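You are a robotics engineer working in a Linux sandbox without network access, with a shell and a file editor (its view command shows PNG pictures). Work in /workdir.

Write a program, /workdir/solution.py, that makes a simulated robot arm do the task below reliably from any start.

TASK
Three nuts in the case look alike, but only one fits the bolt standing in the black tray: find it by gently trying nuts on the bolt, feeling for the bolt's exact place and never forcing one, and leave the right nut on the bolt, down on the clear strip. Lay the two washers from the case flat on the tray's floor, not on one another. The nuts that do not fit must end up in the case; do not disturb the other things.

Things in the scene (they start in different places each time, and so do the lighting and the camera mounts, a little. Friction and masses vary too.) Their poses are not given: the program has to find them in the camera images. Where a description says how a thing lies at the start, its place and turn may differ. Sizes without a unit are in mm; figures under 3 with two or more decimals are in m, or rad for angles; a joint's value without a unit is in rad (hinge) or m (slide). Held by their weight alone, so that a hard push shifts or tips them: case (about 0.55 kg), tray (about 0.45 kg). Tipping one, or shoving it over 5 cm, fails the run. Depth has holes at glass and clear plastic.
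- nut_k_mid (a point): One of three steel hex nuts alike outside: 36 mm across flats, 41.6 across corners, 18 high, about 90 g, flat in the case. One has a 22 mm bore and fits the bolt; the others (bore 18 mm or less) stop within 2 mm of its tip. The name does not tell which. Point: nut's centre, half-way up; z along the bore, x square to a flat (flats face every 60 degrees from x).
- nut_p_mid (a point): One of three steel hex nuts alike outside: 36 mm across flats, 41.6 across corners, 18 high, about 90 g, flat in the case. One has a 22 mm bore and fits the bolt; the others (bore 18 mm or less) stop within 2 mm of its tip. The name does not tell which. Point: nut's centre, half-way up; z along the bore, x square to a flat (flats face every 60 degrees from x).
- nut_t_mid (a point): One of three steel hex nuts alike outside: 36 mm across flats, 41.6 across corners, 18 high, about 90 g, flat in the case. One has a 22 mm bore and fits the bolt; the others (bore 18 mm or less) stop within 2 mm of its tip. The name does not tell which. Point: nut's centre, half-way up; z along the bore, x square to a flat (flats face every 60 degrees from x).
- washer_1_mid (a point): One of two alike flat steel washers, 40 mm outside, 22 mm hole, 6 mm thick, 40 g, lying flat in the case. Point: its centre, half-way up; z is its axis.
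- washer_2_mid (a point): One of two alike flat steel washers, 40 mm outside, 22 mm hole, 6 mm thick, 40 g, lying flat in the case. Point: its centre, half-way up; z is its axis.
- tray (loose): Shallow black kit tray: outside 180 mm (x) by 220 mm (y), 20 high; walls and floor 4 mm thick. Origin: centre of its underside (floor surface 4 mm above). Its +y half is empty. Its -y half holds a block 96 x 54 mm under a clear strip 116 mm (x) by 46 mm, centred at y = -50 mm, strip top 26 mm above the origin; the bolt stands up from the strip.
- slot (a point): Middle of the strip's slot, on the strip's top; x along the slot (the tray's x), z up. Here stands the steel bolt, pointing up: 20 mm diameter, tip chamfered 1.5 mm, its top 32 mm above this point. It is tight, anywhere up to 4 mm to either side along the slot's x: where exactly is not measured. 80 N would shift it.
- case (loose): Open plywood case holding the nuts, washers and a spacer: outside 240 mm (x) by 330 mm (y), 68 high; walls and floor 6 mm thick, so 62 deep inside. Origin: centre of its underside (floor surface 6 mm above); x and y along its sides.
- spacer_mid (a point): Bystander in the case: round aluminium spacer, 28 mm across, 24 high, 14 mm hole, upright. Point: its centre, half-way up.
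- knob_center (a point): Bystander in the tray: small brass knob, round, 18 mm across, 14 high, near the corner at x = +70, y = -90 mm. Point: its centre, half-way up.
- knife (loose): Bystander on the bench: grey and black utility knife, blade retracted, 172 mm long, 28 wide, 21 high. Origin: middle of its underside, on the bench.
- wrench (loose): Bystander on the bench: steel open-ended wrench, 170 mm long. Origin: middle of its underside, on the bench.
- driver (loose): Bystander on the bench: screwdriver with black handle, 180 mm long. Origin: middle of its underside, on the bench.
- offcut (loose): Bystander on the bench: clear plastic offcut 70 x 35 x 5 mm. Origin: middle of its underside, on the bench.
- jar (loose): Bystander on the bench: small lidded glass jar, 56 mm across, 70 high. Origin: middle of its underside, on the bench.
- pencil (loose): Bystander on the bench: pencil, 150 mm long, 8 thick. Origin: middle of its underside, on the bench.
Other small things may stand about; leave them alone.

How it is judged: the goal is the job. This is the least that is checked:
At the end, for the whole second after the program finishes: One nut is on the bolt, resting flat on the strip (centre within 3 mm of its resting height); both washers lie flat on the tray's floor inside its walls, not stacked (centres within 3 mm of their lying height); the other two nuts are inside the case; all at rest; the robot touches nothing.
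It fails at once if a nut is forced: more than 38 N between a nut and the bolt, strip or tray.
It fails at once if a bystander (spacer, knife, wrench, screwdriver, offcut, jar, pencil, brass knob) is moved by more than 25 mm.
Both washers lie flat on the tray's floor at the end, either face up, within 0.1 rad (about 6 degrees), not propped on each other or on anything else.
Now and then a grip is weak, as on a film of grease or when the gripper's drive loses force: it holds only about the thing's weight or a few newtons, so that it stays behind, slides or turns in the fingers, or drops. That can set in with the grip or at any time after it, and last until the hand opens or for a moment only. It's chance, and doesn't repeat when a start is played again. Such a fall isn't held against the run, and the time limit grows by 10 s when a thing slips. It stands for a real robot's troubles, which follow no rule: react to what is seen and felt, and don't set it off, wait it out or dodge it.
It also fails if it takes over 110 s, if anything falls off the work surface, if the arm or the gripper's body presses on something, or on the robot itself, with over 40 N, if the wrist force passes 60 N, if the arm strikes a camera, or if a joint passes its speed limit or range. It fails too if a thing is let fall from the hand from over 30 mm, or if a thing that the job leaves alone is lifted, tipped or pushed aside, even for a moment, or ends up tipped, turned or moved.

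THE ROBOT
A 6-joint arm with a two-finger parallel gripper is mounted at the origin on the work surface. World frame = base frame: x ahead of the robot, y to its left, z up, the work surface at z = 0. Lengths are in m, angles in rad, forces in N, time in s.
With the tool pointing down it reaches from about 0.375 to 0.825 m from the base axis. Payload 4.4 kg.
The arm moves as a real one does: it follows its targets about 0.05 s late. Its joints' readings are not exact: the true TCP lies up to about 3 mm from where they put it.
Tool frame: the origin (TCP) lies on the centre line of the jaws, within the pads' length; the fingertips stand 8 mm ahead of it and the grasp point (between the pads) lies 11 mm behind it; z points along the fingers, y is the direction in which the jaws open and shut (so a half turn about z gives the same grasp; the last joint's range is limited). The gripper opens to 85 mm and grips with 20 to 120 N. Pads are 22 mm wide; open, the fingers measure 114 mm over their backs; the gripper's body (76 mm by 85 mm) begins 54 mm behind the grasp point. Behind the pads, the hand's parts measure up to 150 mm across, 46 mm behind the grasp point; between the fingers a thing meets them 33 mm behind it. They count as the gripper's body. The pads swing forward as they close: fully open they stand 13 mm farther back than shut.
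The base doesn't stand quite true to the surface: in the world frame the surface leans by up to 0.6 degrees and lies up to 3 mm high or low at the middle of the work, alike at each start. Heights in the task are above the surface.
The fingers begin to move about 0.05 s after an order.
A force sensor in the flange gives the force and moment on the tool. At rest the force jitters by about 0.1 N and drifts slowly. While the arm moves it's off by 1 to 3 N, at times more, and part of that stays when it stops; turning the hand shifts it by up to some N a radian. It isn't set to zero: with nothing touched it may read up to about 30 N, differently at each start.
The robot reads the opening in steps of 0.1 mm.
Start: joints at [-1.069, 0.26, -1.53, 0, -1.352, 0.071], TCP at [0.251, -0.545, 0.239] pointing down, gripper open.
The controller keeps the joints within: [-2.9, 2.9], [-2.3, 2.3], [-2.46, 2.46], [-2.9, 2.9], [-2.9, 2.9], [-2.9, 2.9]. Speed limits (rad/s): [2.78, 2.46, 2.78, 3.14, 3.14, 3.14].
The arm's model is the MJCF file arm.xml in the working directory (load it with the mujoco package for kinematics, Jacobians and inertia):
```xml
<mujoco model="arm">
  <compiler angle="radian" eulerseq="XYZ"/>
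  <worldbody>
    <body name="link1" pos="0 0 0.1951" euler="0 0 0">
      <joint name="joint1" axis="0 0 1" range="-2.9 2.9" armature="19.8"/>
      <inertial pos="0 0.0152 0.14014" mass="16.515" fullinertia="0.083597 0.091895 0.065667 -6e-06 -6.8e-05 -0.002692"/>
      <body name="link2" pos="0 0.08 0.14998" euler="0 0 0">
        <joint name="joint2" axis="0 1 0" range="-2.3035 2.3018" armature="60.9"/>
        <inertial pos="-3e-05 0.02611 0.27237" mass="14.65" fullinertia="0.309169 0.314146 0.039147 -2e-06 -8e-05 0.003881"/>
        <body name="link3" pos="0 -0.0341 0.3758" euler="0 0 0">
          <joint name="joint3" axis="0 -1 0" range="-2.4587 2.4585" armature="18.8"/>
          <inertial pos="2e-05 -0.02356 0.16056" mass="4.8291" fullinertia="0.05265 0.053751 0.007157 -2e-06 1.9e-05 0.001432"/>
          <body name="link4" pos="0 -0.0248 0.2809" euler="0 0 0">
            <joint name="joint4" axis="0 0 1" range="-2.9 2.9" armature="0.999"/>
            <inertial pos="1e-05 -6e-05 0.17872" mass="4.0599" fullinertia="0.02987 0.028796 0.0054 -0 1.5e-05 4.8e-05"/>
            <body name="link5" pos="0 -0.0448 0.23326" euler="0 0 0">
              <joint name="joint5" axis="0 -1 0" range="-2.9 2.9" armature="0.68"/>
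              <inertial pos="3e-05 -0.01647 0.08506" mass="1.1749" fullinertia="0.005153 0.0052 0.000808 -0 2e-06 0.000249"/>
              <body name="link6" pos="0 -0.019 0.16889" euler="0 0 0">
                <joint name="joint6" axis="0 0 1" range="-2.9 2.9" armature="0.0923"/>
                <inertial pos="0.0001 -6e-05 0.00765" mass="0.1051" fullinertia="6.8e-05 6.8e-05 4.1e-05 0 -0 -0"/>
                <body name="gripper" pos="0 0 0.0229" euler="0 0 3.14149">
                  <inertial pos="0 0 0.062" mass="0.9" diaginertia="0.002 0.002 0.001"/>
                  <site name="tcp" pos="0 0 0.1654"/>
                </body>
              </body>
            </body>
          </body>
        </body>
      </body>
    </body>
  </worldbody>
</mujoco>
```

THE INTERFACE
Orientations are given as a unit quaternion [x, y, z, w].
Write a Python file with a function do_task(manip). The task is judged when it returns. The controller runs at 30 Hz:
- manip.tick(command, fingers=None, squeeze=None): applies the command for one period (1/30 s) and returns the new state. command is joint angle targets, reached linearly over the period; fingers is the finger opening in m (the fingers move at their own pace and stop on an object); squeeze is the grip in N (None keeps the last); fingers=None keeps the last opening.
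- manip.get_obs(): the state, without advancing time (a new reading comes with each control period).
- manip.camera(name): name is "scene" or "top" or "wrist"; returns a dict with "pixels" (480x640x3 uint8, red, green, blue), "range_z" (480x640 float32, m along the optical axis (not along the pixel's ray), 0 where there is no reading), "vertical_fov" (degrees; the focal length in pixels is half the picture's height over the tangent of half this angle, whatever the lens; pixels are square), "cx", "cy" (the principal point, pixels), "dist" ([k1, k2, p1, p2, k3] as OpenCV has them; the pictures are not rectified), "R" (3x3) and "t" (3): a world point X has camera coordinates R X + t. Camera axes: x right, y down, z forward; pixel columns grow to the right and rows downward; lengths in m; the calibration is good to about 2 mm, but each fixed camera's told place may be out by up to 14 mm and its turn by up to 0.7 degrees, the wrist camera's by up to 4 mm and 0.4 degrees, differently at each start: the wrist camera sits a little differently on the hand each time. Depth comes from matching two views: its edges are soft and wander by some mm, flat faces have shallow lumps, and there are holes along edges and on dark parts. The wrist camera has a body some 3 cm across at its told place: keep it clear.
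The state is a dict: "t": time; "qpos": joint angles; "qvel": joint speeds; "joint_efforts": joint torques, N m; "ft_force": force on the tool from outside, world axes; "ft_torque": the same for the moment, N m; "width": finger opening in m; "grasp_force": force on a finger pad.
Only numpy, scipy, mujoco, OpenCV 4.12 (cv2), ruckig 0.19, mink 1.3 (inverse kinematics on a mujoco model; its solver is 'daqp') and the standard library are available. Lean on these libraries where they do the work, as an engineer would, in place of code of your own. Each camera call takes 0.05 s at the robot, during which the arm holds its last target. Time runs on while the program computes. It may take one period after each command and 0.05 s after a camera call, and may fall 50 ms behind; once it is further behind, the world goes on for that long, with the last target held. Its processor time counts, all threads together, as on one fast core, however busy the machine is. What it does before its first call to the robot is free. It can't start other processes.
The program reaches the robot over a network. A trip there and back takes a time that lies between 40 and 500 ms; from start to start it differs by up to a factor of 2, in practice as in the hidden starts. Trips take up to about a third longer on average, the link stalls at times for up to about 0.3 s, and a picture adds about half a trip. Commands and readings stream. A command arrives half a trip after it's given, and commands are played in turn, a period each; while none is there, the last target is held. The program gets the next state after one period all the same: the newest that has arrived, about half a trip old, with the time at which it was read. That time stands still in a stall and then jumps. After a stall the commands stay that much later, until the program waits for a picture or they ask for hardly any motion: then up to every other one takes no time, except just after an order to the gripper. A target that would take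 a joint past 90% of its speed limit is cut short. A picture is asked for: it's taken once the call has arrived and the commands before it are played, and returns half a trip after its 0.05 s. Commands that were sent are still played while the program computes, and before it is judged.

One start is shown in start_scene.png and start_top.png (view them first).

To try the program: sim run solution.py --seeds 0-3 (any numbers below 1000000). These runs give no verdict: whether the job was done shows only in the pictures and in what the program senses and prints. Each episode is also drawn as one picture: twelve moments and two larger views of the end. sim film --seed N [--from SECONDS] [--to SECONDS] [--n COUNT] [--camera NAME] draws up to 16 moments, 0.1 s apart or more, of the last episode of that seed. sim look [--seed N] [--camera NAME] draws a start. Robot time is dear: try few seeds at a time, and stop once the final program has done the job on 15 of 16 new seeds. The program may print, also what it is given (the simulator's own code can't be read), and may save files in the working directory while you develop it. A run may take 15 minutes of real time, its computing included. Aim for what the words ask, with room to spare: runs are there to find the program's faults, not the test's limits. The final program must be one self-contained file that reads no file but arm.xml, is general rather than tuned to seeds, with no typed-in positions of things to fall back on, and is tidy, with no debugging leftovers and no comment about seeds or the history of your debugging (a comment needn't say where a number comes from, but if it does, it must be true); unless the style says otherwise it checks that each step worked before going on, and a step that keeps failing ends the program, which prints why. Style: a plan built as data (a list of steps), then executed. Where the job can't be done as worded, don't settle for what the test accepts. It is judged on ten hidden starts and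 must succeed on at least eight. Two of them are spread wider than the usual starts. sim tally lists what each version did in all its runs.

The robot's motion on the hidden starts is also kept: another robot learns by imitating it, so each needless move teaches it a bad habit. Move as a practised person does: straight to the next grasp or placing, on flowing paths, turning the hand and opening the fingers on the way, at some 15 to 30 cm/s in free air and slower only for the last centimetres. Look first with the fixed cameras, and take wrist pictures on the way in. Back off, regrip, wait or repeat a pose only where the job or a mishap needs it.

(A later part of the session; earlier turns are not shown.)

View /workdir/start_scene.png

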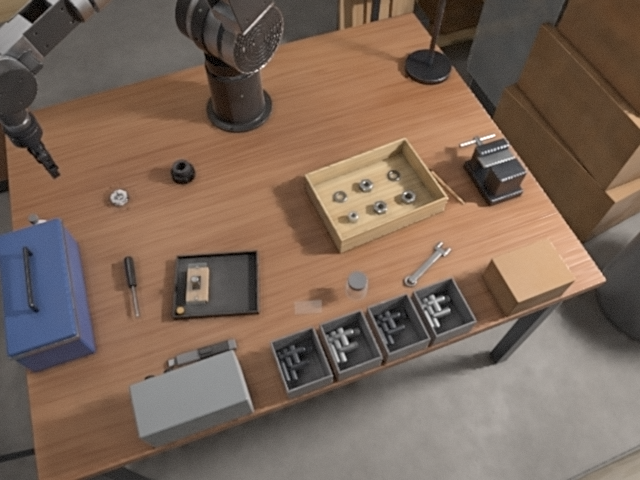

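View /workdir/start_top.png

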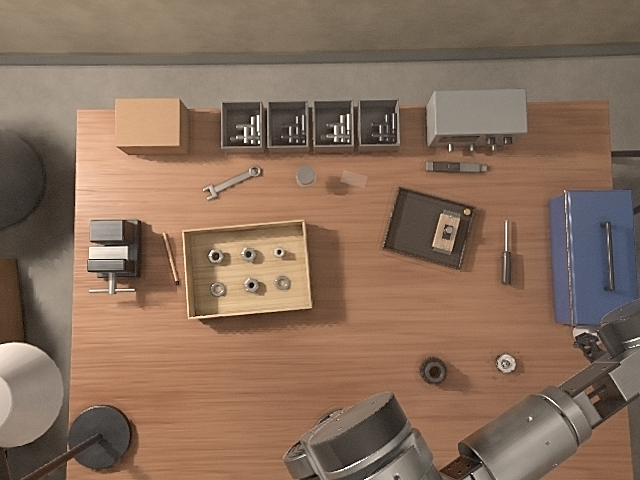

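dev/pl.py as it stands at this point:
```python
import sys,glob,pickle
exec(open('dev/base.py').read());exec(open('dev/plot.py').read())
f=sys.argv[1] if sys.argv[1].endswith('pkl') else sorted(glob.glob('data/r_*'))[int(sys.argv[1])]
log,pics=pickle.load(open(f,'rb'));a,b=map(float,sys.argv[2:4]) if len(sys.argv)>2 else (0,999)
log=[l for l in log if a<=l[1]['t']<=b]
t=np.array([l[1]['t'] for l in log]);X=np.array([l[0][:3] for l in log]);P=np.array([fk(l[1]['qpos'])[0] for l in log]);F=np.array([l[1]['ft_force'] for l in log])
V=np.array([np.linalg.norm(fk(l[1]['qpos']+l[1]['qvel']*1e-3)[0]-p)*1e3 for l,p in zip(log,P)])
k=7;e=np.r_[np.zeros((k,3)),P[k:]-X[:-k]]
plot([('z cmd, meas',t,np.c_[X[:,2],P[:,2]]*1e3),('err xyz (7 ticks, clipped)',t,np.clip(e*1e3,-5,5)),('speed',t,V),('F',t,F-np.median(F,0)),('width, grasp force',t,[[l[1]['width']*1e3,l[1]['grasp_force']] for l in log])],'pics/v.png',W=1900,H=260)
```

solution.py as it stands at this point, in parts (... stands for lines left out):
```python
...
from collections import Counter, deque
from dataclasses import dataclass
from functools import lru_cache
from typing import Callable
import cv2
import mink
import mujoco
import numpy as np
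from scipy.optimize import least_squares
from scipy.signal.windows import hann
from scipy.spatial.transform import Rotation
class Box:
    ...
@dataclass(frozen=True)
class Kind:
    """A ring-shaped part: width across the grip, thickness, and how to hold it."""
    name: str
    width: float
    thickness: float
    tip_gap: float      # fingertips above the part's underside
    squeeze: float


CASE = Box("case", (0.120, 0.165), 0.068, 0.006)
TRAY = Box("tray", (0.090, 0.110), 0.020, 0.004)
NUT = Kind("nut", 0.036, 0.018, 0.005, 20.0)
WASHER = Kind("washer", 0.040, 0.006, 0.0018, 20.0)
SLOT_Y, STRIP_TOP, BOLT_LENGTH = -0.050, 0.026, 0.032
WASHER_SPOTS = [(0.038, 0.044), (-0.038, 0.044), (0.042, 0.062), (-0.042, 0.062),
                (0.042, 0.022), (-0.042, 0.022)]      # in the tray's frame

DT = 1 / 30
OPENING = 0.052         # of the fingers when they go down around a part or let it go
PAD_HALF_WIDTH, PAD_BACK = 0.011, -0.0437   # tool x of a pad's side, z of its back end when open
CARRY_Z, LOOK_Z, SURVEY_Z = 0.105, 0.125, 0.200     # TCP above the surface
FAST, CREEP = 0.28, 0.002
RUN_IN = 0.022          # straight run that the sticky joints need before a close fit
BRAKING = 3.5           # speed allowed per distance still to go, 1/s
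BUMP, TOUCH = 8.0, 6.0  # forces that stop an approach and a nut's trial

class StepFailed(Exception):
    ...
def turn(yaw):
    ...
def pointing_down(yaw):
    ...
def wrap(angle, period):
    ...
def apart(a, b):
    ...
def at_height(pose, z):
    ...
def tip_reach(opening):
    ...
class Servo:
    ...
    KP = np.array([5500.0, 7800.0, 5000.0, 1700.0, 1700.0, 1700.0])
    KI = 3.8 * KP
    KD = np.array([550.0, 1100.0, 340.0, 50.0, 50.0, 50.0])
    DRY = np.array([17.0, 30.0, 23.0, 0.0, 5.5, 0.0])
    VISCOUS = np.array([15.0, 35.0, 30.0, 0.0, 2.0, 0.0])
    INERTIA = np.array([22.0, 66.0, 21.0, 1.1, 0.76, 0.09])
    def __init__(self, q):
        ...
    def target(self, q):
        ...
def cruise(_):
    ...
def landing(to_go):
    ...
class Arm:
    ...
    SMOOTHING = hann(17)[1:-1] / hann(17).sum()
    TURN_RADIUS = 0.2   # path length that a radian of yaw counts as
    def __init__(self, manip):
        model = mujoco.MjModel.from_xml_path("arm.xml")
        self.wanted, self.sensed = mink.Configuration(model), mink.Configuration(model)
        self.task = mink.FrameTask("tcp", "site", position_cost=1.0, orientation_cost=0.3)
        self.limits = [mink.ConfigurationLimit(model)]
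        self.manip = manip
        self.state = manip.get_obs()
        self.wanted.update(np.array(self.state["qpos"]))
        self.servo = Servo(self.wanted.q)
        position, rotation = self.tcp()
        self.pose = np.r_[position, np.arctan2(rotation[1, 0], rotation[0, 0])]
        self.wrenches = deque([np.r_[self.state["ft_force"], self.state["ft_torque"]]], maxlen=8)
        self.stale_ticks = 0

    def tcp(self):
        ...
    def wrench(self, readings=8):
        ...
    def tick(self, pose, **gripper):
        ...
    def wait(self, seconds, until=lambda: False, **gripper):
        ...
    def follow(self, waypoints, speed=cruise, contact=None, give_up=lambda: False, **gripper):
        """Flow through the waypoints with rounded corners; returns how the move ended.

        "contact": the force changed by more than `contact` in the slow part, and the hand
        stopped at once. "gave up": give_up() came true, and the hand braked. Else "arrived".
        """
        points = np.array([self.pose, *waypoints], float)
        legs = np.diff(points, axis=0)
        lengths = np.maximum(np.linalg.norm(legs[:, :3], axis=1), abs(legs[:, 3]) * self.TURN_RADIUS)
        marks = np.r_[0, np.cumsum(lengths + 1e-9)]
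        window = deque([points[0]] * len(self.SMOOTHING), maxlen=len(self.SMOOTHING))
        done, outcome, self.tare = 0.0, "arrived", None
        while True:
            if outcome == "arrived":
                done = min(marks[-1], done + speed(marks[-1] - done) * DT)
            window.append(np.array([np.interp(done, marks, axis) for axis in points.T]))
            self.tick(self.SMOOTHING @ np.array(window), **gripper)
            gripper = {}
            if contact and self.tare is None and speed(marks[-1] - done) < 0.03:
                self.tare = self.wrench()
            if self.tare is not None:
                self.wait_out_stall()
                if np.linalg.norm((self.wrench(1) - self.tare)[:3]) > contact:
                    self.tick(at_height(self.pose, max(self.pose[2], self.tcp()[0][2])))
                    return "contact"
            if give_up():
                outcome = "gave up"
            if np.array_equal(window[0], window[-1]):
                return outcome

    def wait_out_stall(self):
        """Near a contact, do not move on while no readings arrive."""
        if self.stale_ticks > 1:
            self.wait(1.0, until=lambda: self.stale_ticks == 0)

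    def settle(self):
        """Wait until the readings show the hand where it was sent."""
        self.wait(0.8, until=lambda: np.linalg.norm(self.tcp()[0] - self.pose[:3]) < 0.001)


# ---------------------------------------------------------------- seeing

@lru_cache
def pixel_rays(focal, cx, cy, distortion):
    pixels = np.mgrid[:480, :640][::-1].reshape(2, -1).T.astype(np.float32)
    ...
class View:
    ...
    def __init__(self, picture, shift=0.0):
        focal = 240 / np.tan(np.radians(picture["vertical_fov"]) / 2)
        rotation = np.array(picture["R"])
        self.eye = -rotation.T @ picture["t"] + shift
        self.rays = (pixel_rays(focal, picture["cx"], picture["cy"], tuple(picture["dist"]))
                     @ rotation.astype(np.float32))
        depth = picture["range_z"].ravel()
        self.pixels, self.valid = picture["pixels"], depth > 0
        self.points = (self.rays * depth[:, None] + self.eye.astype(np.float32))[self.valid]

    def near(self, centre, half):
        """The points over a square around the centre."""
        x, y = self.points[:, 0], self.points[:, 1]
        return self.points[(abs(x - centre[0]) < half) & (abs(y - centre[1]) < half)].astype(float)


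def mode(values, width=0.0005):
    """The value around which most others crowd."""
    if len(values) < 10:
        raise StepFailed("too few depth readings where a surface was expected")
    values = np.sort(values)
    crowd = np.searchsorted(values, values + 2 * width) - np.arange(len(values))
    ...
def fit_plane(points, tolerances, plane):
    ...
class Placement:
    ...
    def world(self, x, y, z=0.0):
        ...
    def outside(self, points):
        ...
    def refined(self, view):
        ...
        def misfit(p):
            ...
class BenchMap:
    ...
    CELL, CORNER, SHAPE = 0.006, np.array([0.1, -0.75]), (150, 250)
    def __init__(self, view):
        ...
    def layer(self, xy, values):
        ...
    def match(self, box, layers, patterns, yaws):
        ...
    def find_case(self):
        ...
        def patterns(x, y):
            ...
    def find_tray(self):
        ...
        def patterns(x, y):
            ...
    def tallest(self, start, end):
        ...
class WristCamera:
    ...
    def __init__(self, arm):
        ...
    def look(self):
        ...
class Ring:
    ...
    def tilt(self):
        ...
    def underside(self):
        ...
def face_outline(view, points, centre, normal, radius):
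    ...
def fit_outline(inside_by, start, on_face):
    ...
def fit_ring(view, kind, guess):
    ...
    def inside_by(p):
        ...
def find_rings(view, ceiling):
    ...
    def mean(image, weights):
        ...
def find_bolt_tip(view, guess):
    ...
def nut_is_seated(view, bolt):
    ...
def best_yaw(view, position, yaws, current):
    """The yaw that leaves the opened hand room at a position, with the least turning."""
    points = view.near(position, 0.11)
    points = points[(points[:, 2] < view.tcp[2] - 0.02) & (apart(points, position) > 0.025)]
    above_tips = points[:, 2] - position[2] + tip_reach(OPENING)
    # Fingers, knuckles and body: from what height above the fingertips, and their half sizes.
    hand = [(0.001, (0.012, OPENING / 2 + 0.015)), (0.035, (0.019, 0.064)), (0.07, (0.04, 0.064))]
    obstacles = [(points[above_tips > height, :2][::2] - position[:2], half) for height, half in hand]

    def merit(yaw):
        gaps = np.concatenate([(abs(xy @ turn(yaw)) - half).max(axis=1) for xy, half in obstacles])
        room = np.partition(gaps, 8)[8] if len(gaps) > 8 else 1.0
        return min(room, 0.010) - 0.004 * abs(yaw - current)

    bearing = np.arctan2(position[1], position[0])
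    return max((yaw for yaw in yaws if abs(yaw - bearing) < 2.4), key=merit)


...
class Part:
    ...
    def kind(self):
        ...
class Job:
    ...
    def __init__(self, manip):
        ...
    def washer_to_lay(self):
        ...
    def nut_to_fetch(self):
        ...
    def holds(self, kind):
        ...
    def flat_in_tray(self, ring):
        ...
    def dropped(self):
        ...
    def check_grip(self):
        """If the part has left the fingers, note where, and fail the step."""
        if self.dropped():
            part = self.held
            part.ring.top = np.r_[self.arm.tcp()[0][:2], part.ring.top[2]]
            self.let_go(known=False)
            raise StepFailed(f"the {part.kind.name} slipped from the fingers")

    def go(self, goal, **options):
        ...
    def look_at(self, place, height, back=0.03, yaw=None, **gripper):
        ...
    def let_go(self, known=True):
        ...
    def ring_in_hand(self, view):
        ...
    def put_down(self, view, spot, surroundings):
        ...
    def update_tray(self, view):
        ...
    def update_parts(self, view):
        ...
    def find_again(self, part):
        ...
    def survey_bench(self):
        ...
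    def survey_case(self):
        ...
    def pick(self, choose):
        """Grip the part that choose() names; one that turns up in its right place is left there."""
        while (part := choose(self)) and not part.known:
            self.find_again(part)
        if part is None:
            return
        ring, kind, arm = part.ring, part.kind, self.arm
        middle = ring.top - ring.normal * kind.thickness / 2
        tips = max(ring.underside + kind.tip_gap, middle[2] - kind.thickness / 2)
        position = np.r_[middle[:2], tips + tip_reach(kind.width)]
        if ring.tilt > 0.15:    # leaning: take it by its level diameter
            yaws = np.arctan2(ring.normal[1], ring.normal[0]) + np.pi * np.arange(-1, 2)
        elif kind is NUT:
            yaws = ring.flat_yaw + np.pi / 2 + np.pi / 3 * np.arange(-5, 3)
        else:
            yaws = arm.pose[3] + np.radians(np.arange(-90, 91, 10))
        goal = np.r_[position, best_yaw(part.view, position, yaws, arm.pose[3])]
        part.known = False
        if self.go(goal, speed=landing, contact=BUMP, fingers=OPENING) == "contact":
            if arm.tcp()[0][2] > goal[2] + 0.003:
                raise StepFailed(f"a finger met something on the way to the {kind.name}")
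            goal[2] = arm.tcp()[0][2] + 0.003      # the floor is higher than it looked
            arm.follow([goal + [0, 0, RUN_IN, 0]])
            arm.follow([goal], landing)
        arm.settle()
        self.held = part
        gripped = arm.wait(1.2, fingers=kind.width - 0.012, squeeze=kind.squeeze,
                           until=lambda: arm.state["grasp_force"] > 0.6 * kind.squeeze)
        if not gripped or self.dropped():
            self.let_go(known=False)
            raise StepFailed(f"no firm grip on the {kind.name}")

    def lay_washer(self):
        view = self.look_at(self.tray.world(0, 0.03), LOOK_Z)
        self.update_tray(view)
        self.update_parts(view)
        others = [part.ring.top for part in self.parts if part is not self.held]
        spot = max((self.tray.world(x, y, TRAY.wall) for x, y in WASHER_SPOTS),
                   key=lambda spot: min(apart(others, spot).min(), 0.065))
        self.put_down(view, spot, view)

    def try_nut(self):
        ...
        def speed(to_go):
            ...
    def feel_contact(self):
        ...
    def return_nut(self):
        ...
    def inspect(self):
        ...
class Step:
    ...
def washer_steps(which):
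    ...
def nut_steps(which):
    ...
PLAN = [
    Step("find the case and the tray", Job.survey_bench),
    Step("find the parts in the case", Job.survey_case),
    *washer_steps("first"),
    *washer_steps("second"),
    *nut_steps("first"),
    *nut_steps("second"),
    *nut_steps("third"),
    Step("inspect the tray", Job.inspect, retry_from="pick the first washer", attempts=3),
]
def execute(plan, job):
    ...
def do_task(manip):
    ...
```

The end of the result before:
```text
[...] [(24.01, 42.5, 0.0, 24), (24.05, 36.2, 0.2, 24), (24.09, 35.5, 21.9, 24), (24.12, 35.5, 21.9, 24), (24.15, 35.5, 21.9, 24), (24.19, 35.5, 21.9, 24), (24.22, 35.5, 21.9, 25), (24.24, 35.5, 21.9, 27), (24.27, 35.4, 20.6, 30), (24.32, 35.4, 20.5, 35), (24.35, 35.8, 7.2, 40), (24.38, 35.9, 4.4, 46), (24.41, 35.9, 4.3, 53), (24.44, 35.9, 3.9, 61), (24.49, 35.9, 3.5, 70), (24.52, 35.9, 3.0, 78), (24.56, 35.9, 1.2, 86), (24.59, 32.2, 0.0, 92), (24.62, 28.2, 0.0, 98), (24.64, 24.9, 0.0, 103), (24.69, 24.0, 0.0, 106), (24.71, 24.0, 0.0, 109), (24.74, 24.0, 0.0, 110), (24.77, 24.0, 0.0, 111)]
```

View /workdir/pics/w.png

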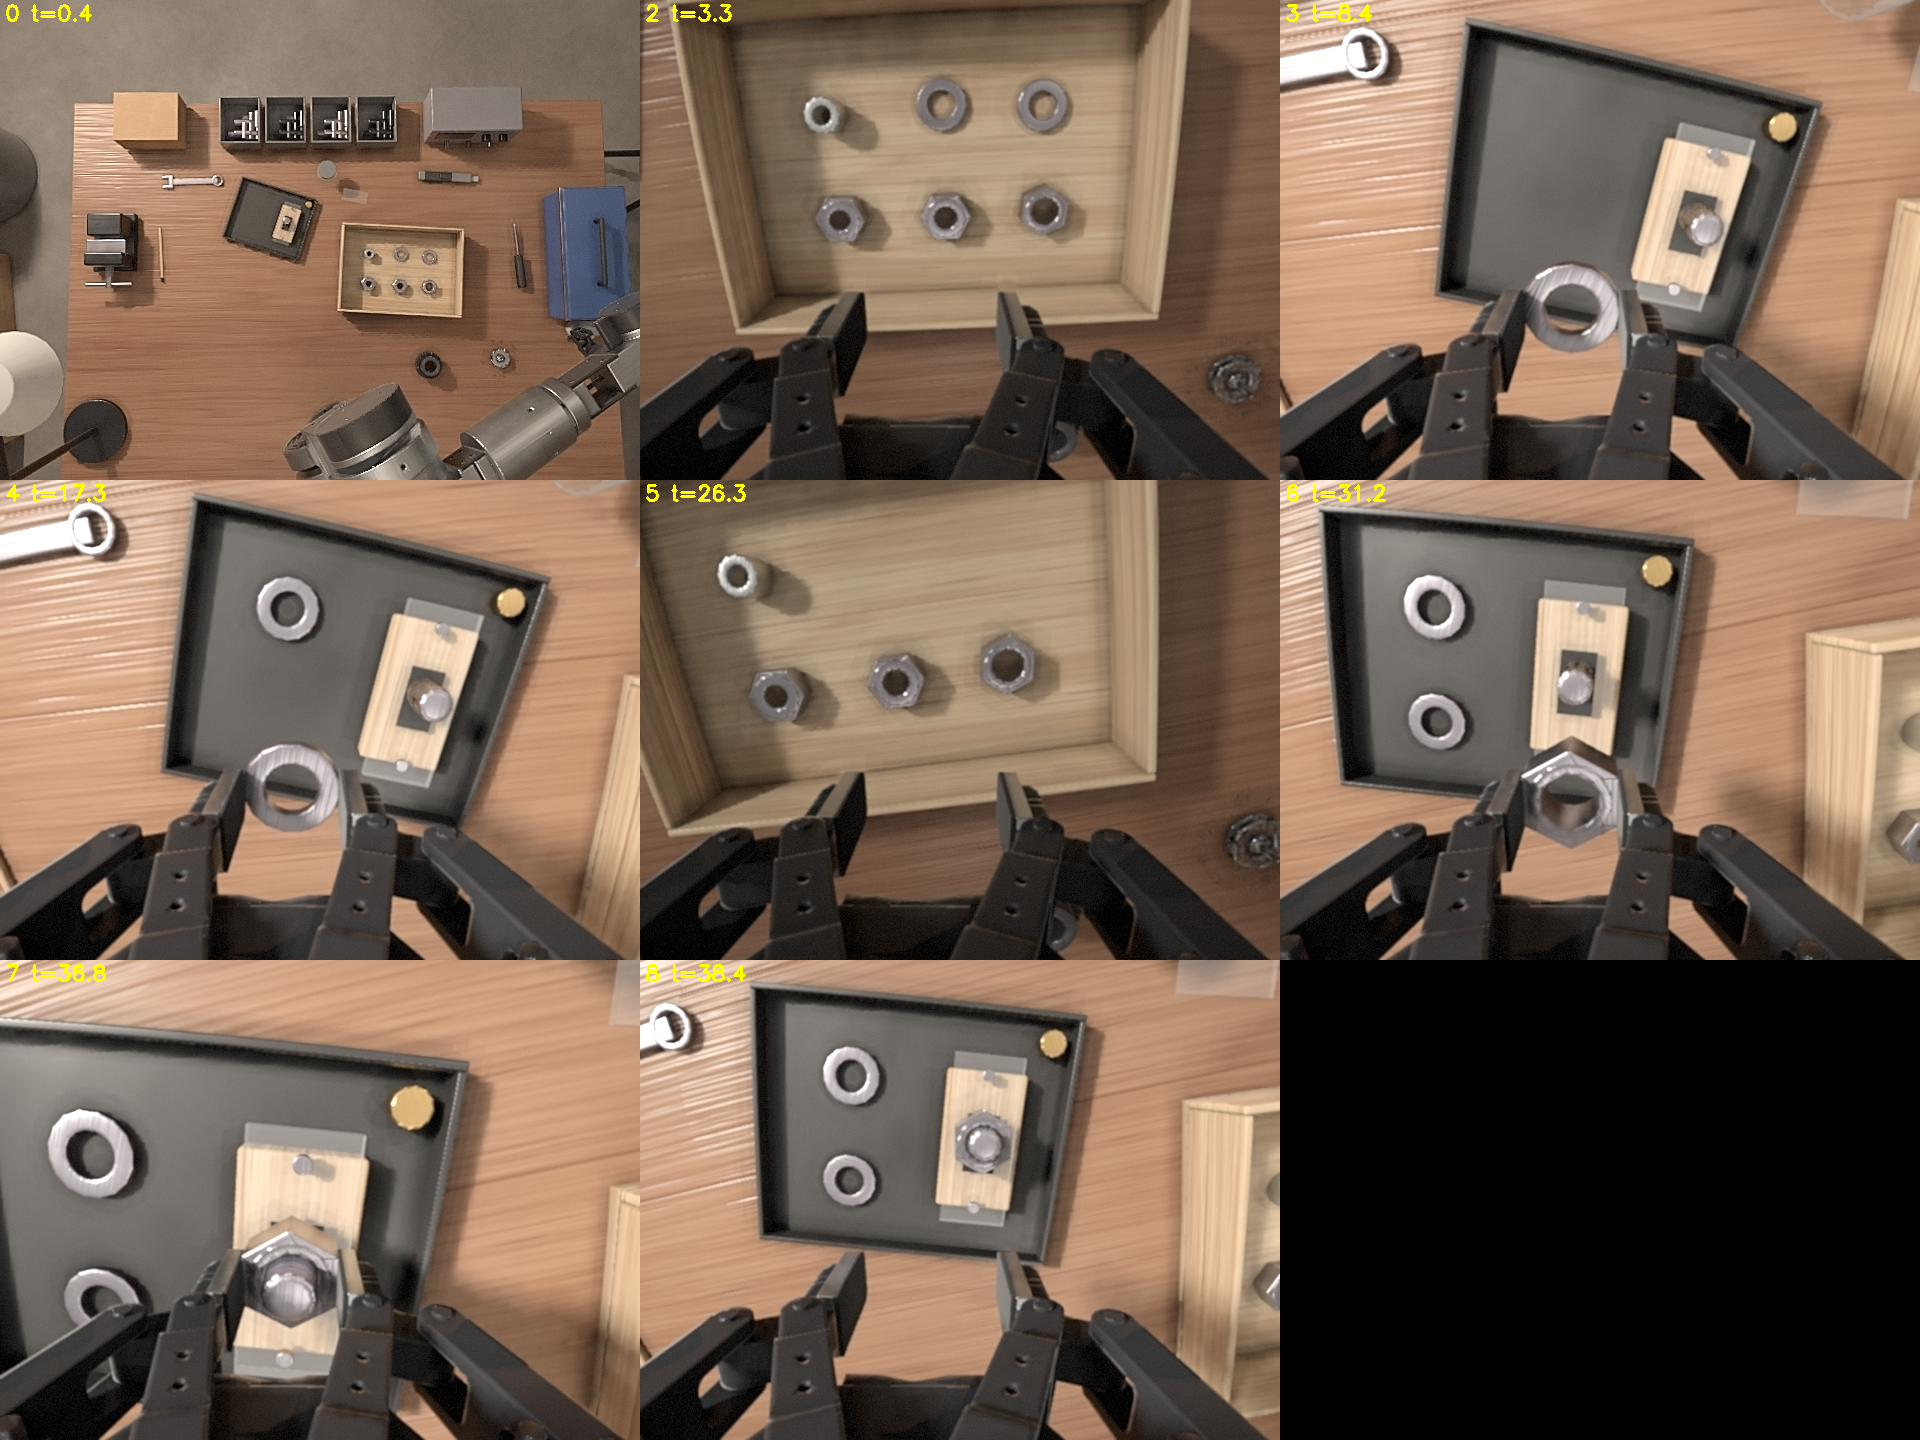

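```bash
cd /workdir; python - <<'E'
s=open('solution.py').read()
def rep(a,b):
    global s
    assert s.count(a)==1,a
    s=s.replace(a,b)
rep('''        self.pixels, self.valid = picture["pixels"], depth > 0
''','''        self.pixels, self.depth, self.valid = picture["pixels"], picture["range_z"], depth > 0
''')
rep('''        return self.points[(abs(x - centre[0]) < half) & (abs(y - centre[1]) < half)].astype(float)
''','''        return self.points[(abs(x - centre[0]) < half) & (abs(y - centre[1]) < half)].astype(float)

    def scenery(self, ceiling):
        """The points below a height, without those smeared from the edges of what is above it."""
        above = np.zeros(self.valid.shape, np.uint8)
        above[self.valid] = self.points[:, 2] > ceiling
        fringe = cv2.dilate(above.reshape(self.depth.shape), np.ones((11, 11))).ravel()
        return self.points[fringe[self.valid] == 0]
''')
rep('''    points = view.near(position, 0.11)
    points = points[(points[:, 2] < view.tcp[2] - 0.02) & (apart(points, position) > 0.025)]
''','''    points = view.scenery(view.tcp[2] - 0.025)[::2]
    points = points[abs(apart(points, position) - 0.0625) < 0.0375]
''')
rep("points[above_tips > height, :2][::2] - position[:2]","points[above_tips > height, :2] - position[:2]")
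rep('''    def settle(self):
        """Wait until the readings show the hand where it was sent."""
        self.wait(0.8, until=lambda: np.linalg.norm(self.tcp()[0] - self.pose[:3]) < 0.001)

''','')
rep('''        self.stale_ticks = 0

''','''        self.stale_ticks, self.tare, self.gave_up_at = 0, None, None

''')
rep('''            if give_up():
                outcome = "gave up"
''','''            if outcome == "arrived" and give_up():
                outcome, self.gave_up_at = "gave up", self.tcp()[0]
''')
rep('''            part.ring.top = np.r_[self.arm.tcp()[0][:2], part.ring.top[2]]
''','''            part.ring.top = self.arm.tcp()[0] if self.arm.gave_up_at is None else self.arm.gave_up_at
''')
rep('''        done, outcome, self.tare = 0.0, "arrived", None
''','''        done, outcome = 0.0, "arrived"
        self.tare = self.gave_up_at = None
''')
a=s.index("        arm.settle()");b=s.index("    def lay_washer")
s=s[:a]+'''        self.held = part
        arm.wait(1.2, fingers=kind.width - 0.012, squeeze=SQUEEZE,
                 until=lambda: arm.state["grasp_force"] > 1.0 or self.dropped())
        if not arm.wait(0.2, until=lambda: arm.state["grasp_force"] > 0.6 * SQUEEZE):
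            self.let_go(known=not self.dropped())
            arm.wait(0.8, until=lambda: arm.state["width"] > OPENING - 0.002)
            raise StepFailed(f"no firm grip on the {kind.name}")

'''+s[b:]
rep("    squeeze: float\n","")
rep("0.005, 20.0)","0.005)");rep("0.0018, 20.0)","0.0018)")
rep("PAD_HALF_WIDTH, PAD_BACK =","SQUEEZE = 20.0\nPAD_HALF_WIDTH, PAD_BACK =")
open('solution.py','w').write(s)
E
sed -n '/def wait_out_stall/,/def pixel_rays/p' solution.py
cat > dev/sum.py <<'E'
import sys,re,pickle
exec(open('dev/base.py').read())
txt=sys.stdin.read();ims=[]
for blk in re.split(r'(?m)^(?=seed \d+: )',txt)[1:]:
    L=blk.splitlines();print(L[0]);print('  ',re.sub(r'.*\): ','',L[1]))
    for l in L[3:]:
        if ' done: ' not in l and 'drawn' not in l and not l.endswith(' run'): print(l)
    m=re.search(r'data/r_\d+.pkl',blk)
    if m:
        log,pics=pickle.load(open(m.group(),'rb'));y=np.array([l[0][3] for l in log])
        print('    yaw travel %.2f after first %.2f, pics %d'%(abs(np.diff(y)).sum(),abs(np.diff(y[pics[2][1]:])).sum(),len(pics)))
        im=pics[-1][3]['pixels'][:360,80:560,::-1].copy();cv2.putText(im,L[0].split(':')[0],(5,20),0,.7,(0,255,255),2);ims.append(im)
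while len(ims)%4: ims.append(0*ims[0])
cv2.imwrite('pics/end.png',np.vstack([np.hstack(ims[i:i+4]) for i in range(0,len(ims),4)]))
print(txt.splitlines()[-2])
E
cat solution.py dev/rec.py > dev/full.py; sim run dev/full.py --seeds 6-13 | tee dev/out1.txt | python dev/sum.py
```

View /workdir/pics/end.png

```text
    def wait_out_stall(self):
        """Near a contact, do not move on while no readings arrive."""
        if self.stale_ticks > 1:
            self.wait(1.0, until=lambda: self.stale_ticks == 0)


# ---------------------------------------------------------------- seeing

@lru_cache
def pixel_rays(focal, cx, cy, distortion):
seed 6: ran (36.94 s, 0.95 s of it while the program computed)
   {'wrist_N': 16.74, 'joint_speed': 0.27}
     15.6 s  failed: lay the second washer in the tray: the washer slipped from the fingers
    The job is done.
    data/r_1799221282543.pkl
    yaw travel 1.68 after first 0.57, pics 9
seed 7: ran (33.7 s, 0.84 s of it while the program computed)
   {'wrist_N': 14.16, 'joint_speed': 0.25}
    The job is done.
    data/r_1799221268189.pkl
    yaw travel 1.51 after first 0.48, pics 8
seed 8: ran (32.25 s, 0.77 s of it while the program computed)
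   {'wrist_N': 17.96, 'joint_speed': 0.47}
    The job is done.
    data/r_1799221266342.pkl
    yaw travel 3.54 after first 2.30, pics 8
seed 9: ran (37.09 s, 0.88 s of it while the program computed)
   {'wrist_N': 12.47, 'joint_speed': 0.25}
      6.7 s  failed: lay the first washer in the tray: the washer slipped from the fingers
    The job is done.
    data/r_1799221284027.pkl
    yaw travel 1.23 after first 0.06, pics 9
seed 10: ran (34.04 s, 0.83 s of it while the program computed)
   {'wrist_N': 14.79, 'joint_speed': 0.35}
    The job is done.
    data/r_1799221330220.pkl
    yaw travel 1.72 after first 0.69, pics 8
seed 11: ran (34.66 s, 0.7 s of it while the program computed)
   {'wrist_N': 15.23, 'joint_speed': 0.29}
    The job is done.
    data/r_1799221338931.pkl
    yaw travel 1.62 after first 0.59, pics 8
seed 12: ran (35.63 s, 0.78 s of it while the program computed)
   {'wrist_N': 15.11, 'joint_speed': 0.28}
    The job is done.
    data/r_1799221349119.pkl
    yaw travel 3.21 after first 2.17, pics 8
seed 13: ran (35.5 s, 0.85 s of it while the program computed)
   {'wrist_N': 16.63, 'joint_speed': 0.27}
    The job is done.
    data/r_1799221352221.pkl
    yaw travel 1.16 after first 0.06, pics 8
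seed 13 drawn, picture: /workdir/pics/film_22_13.png
```

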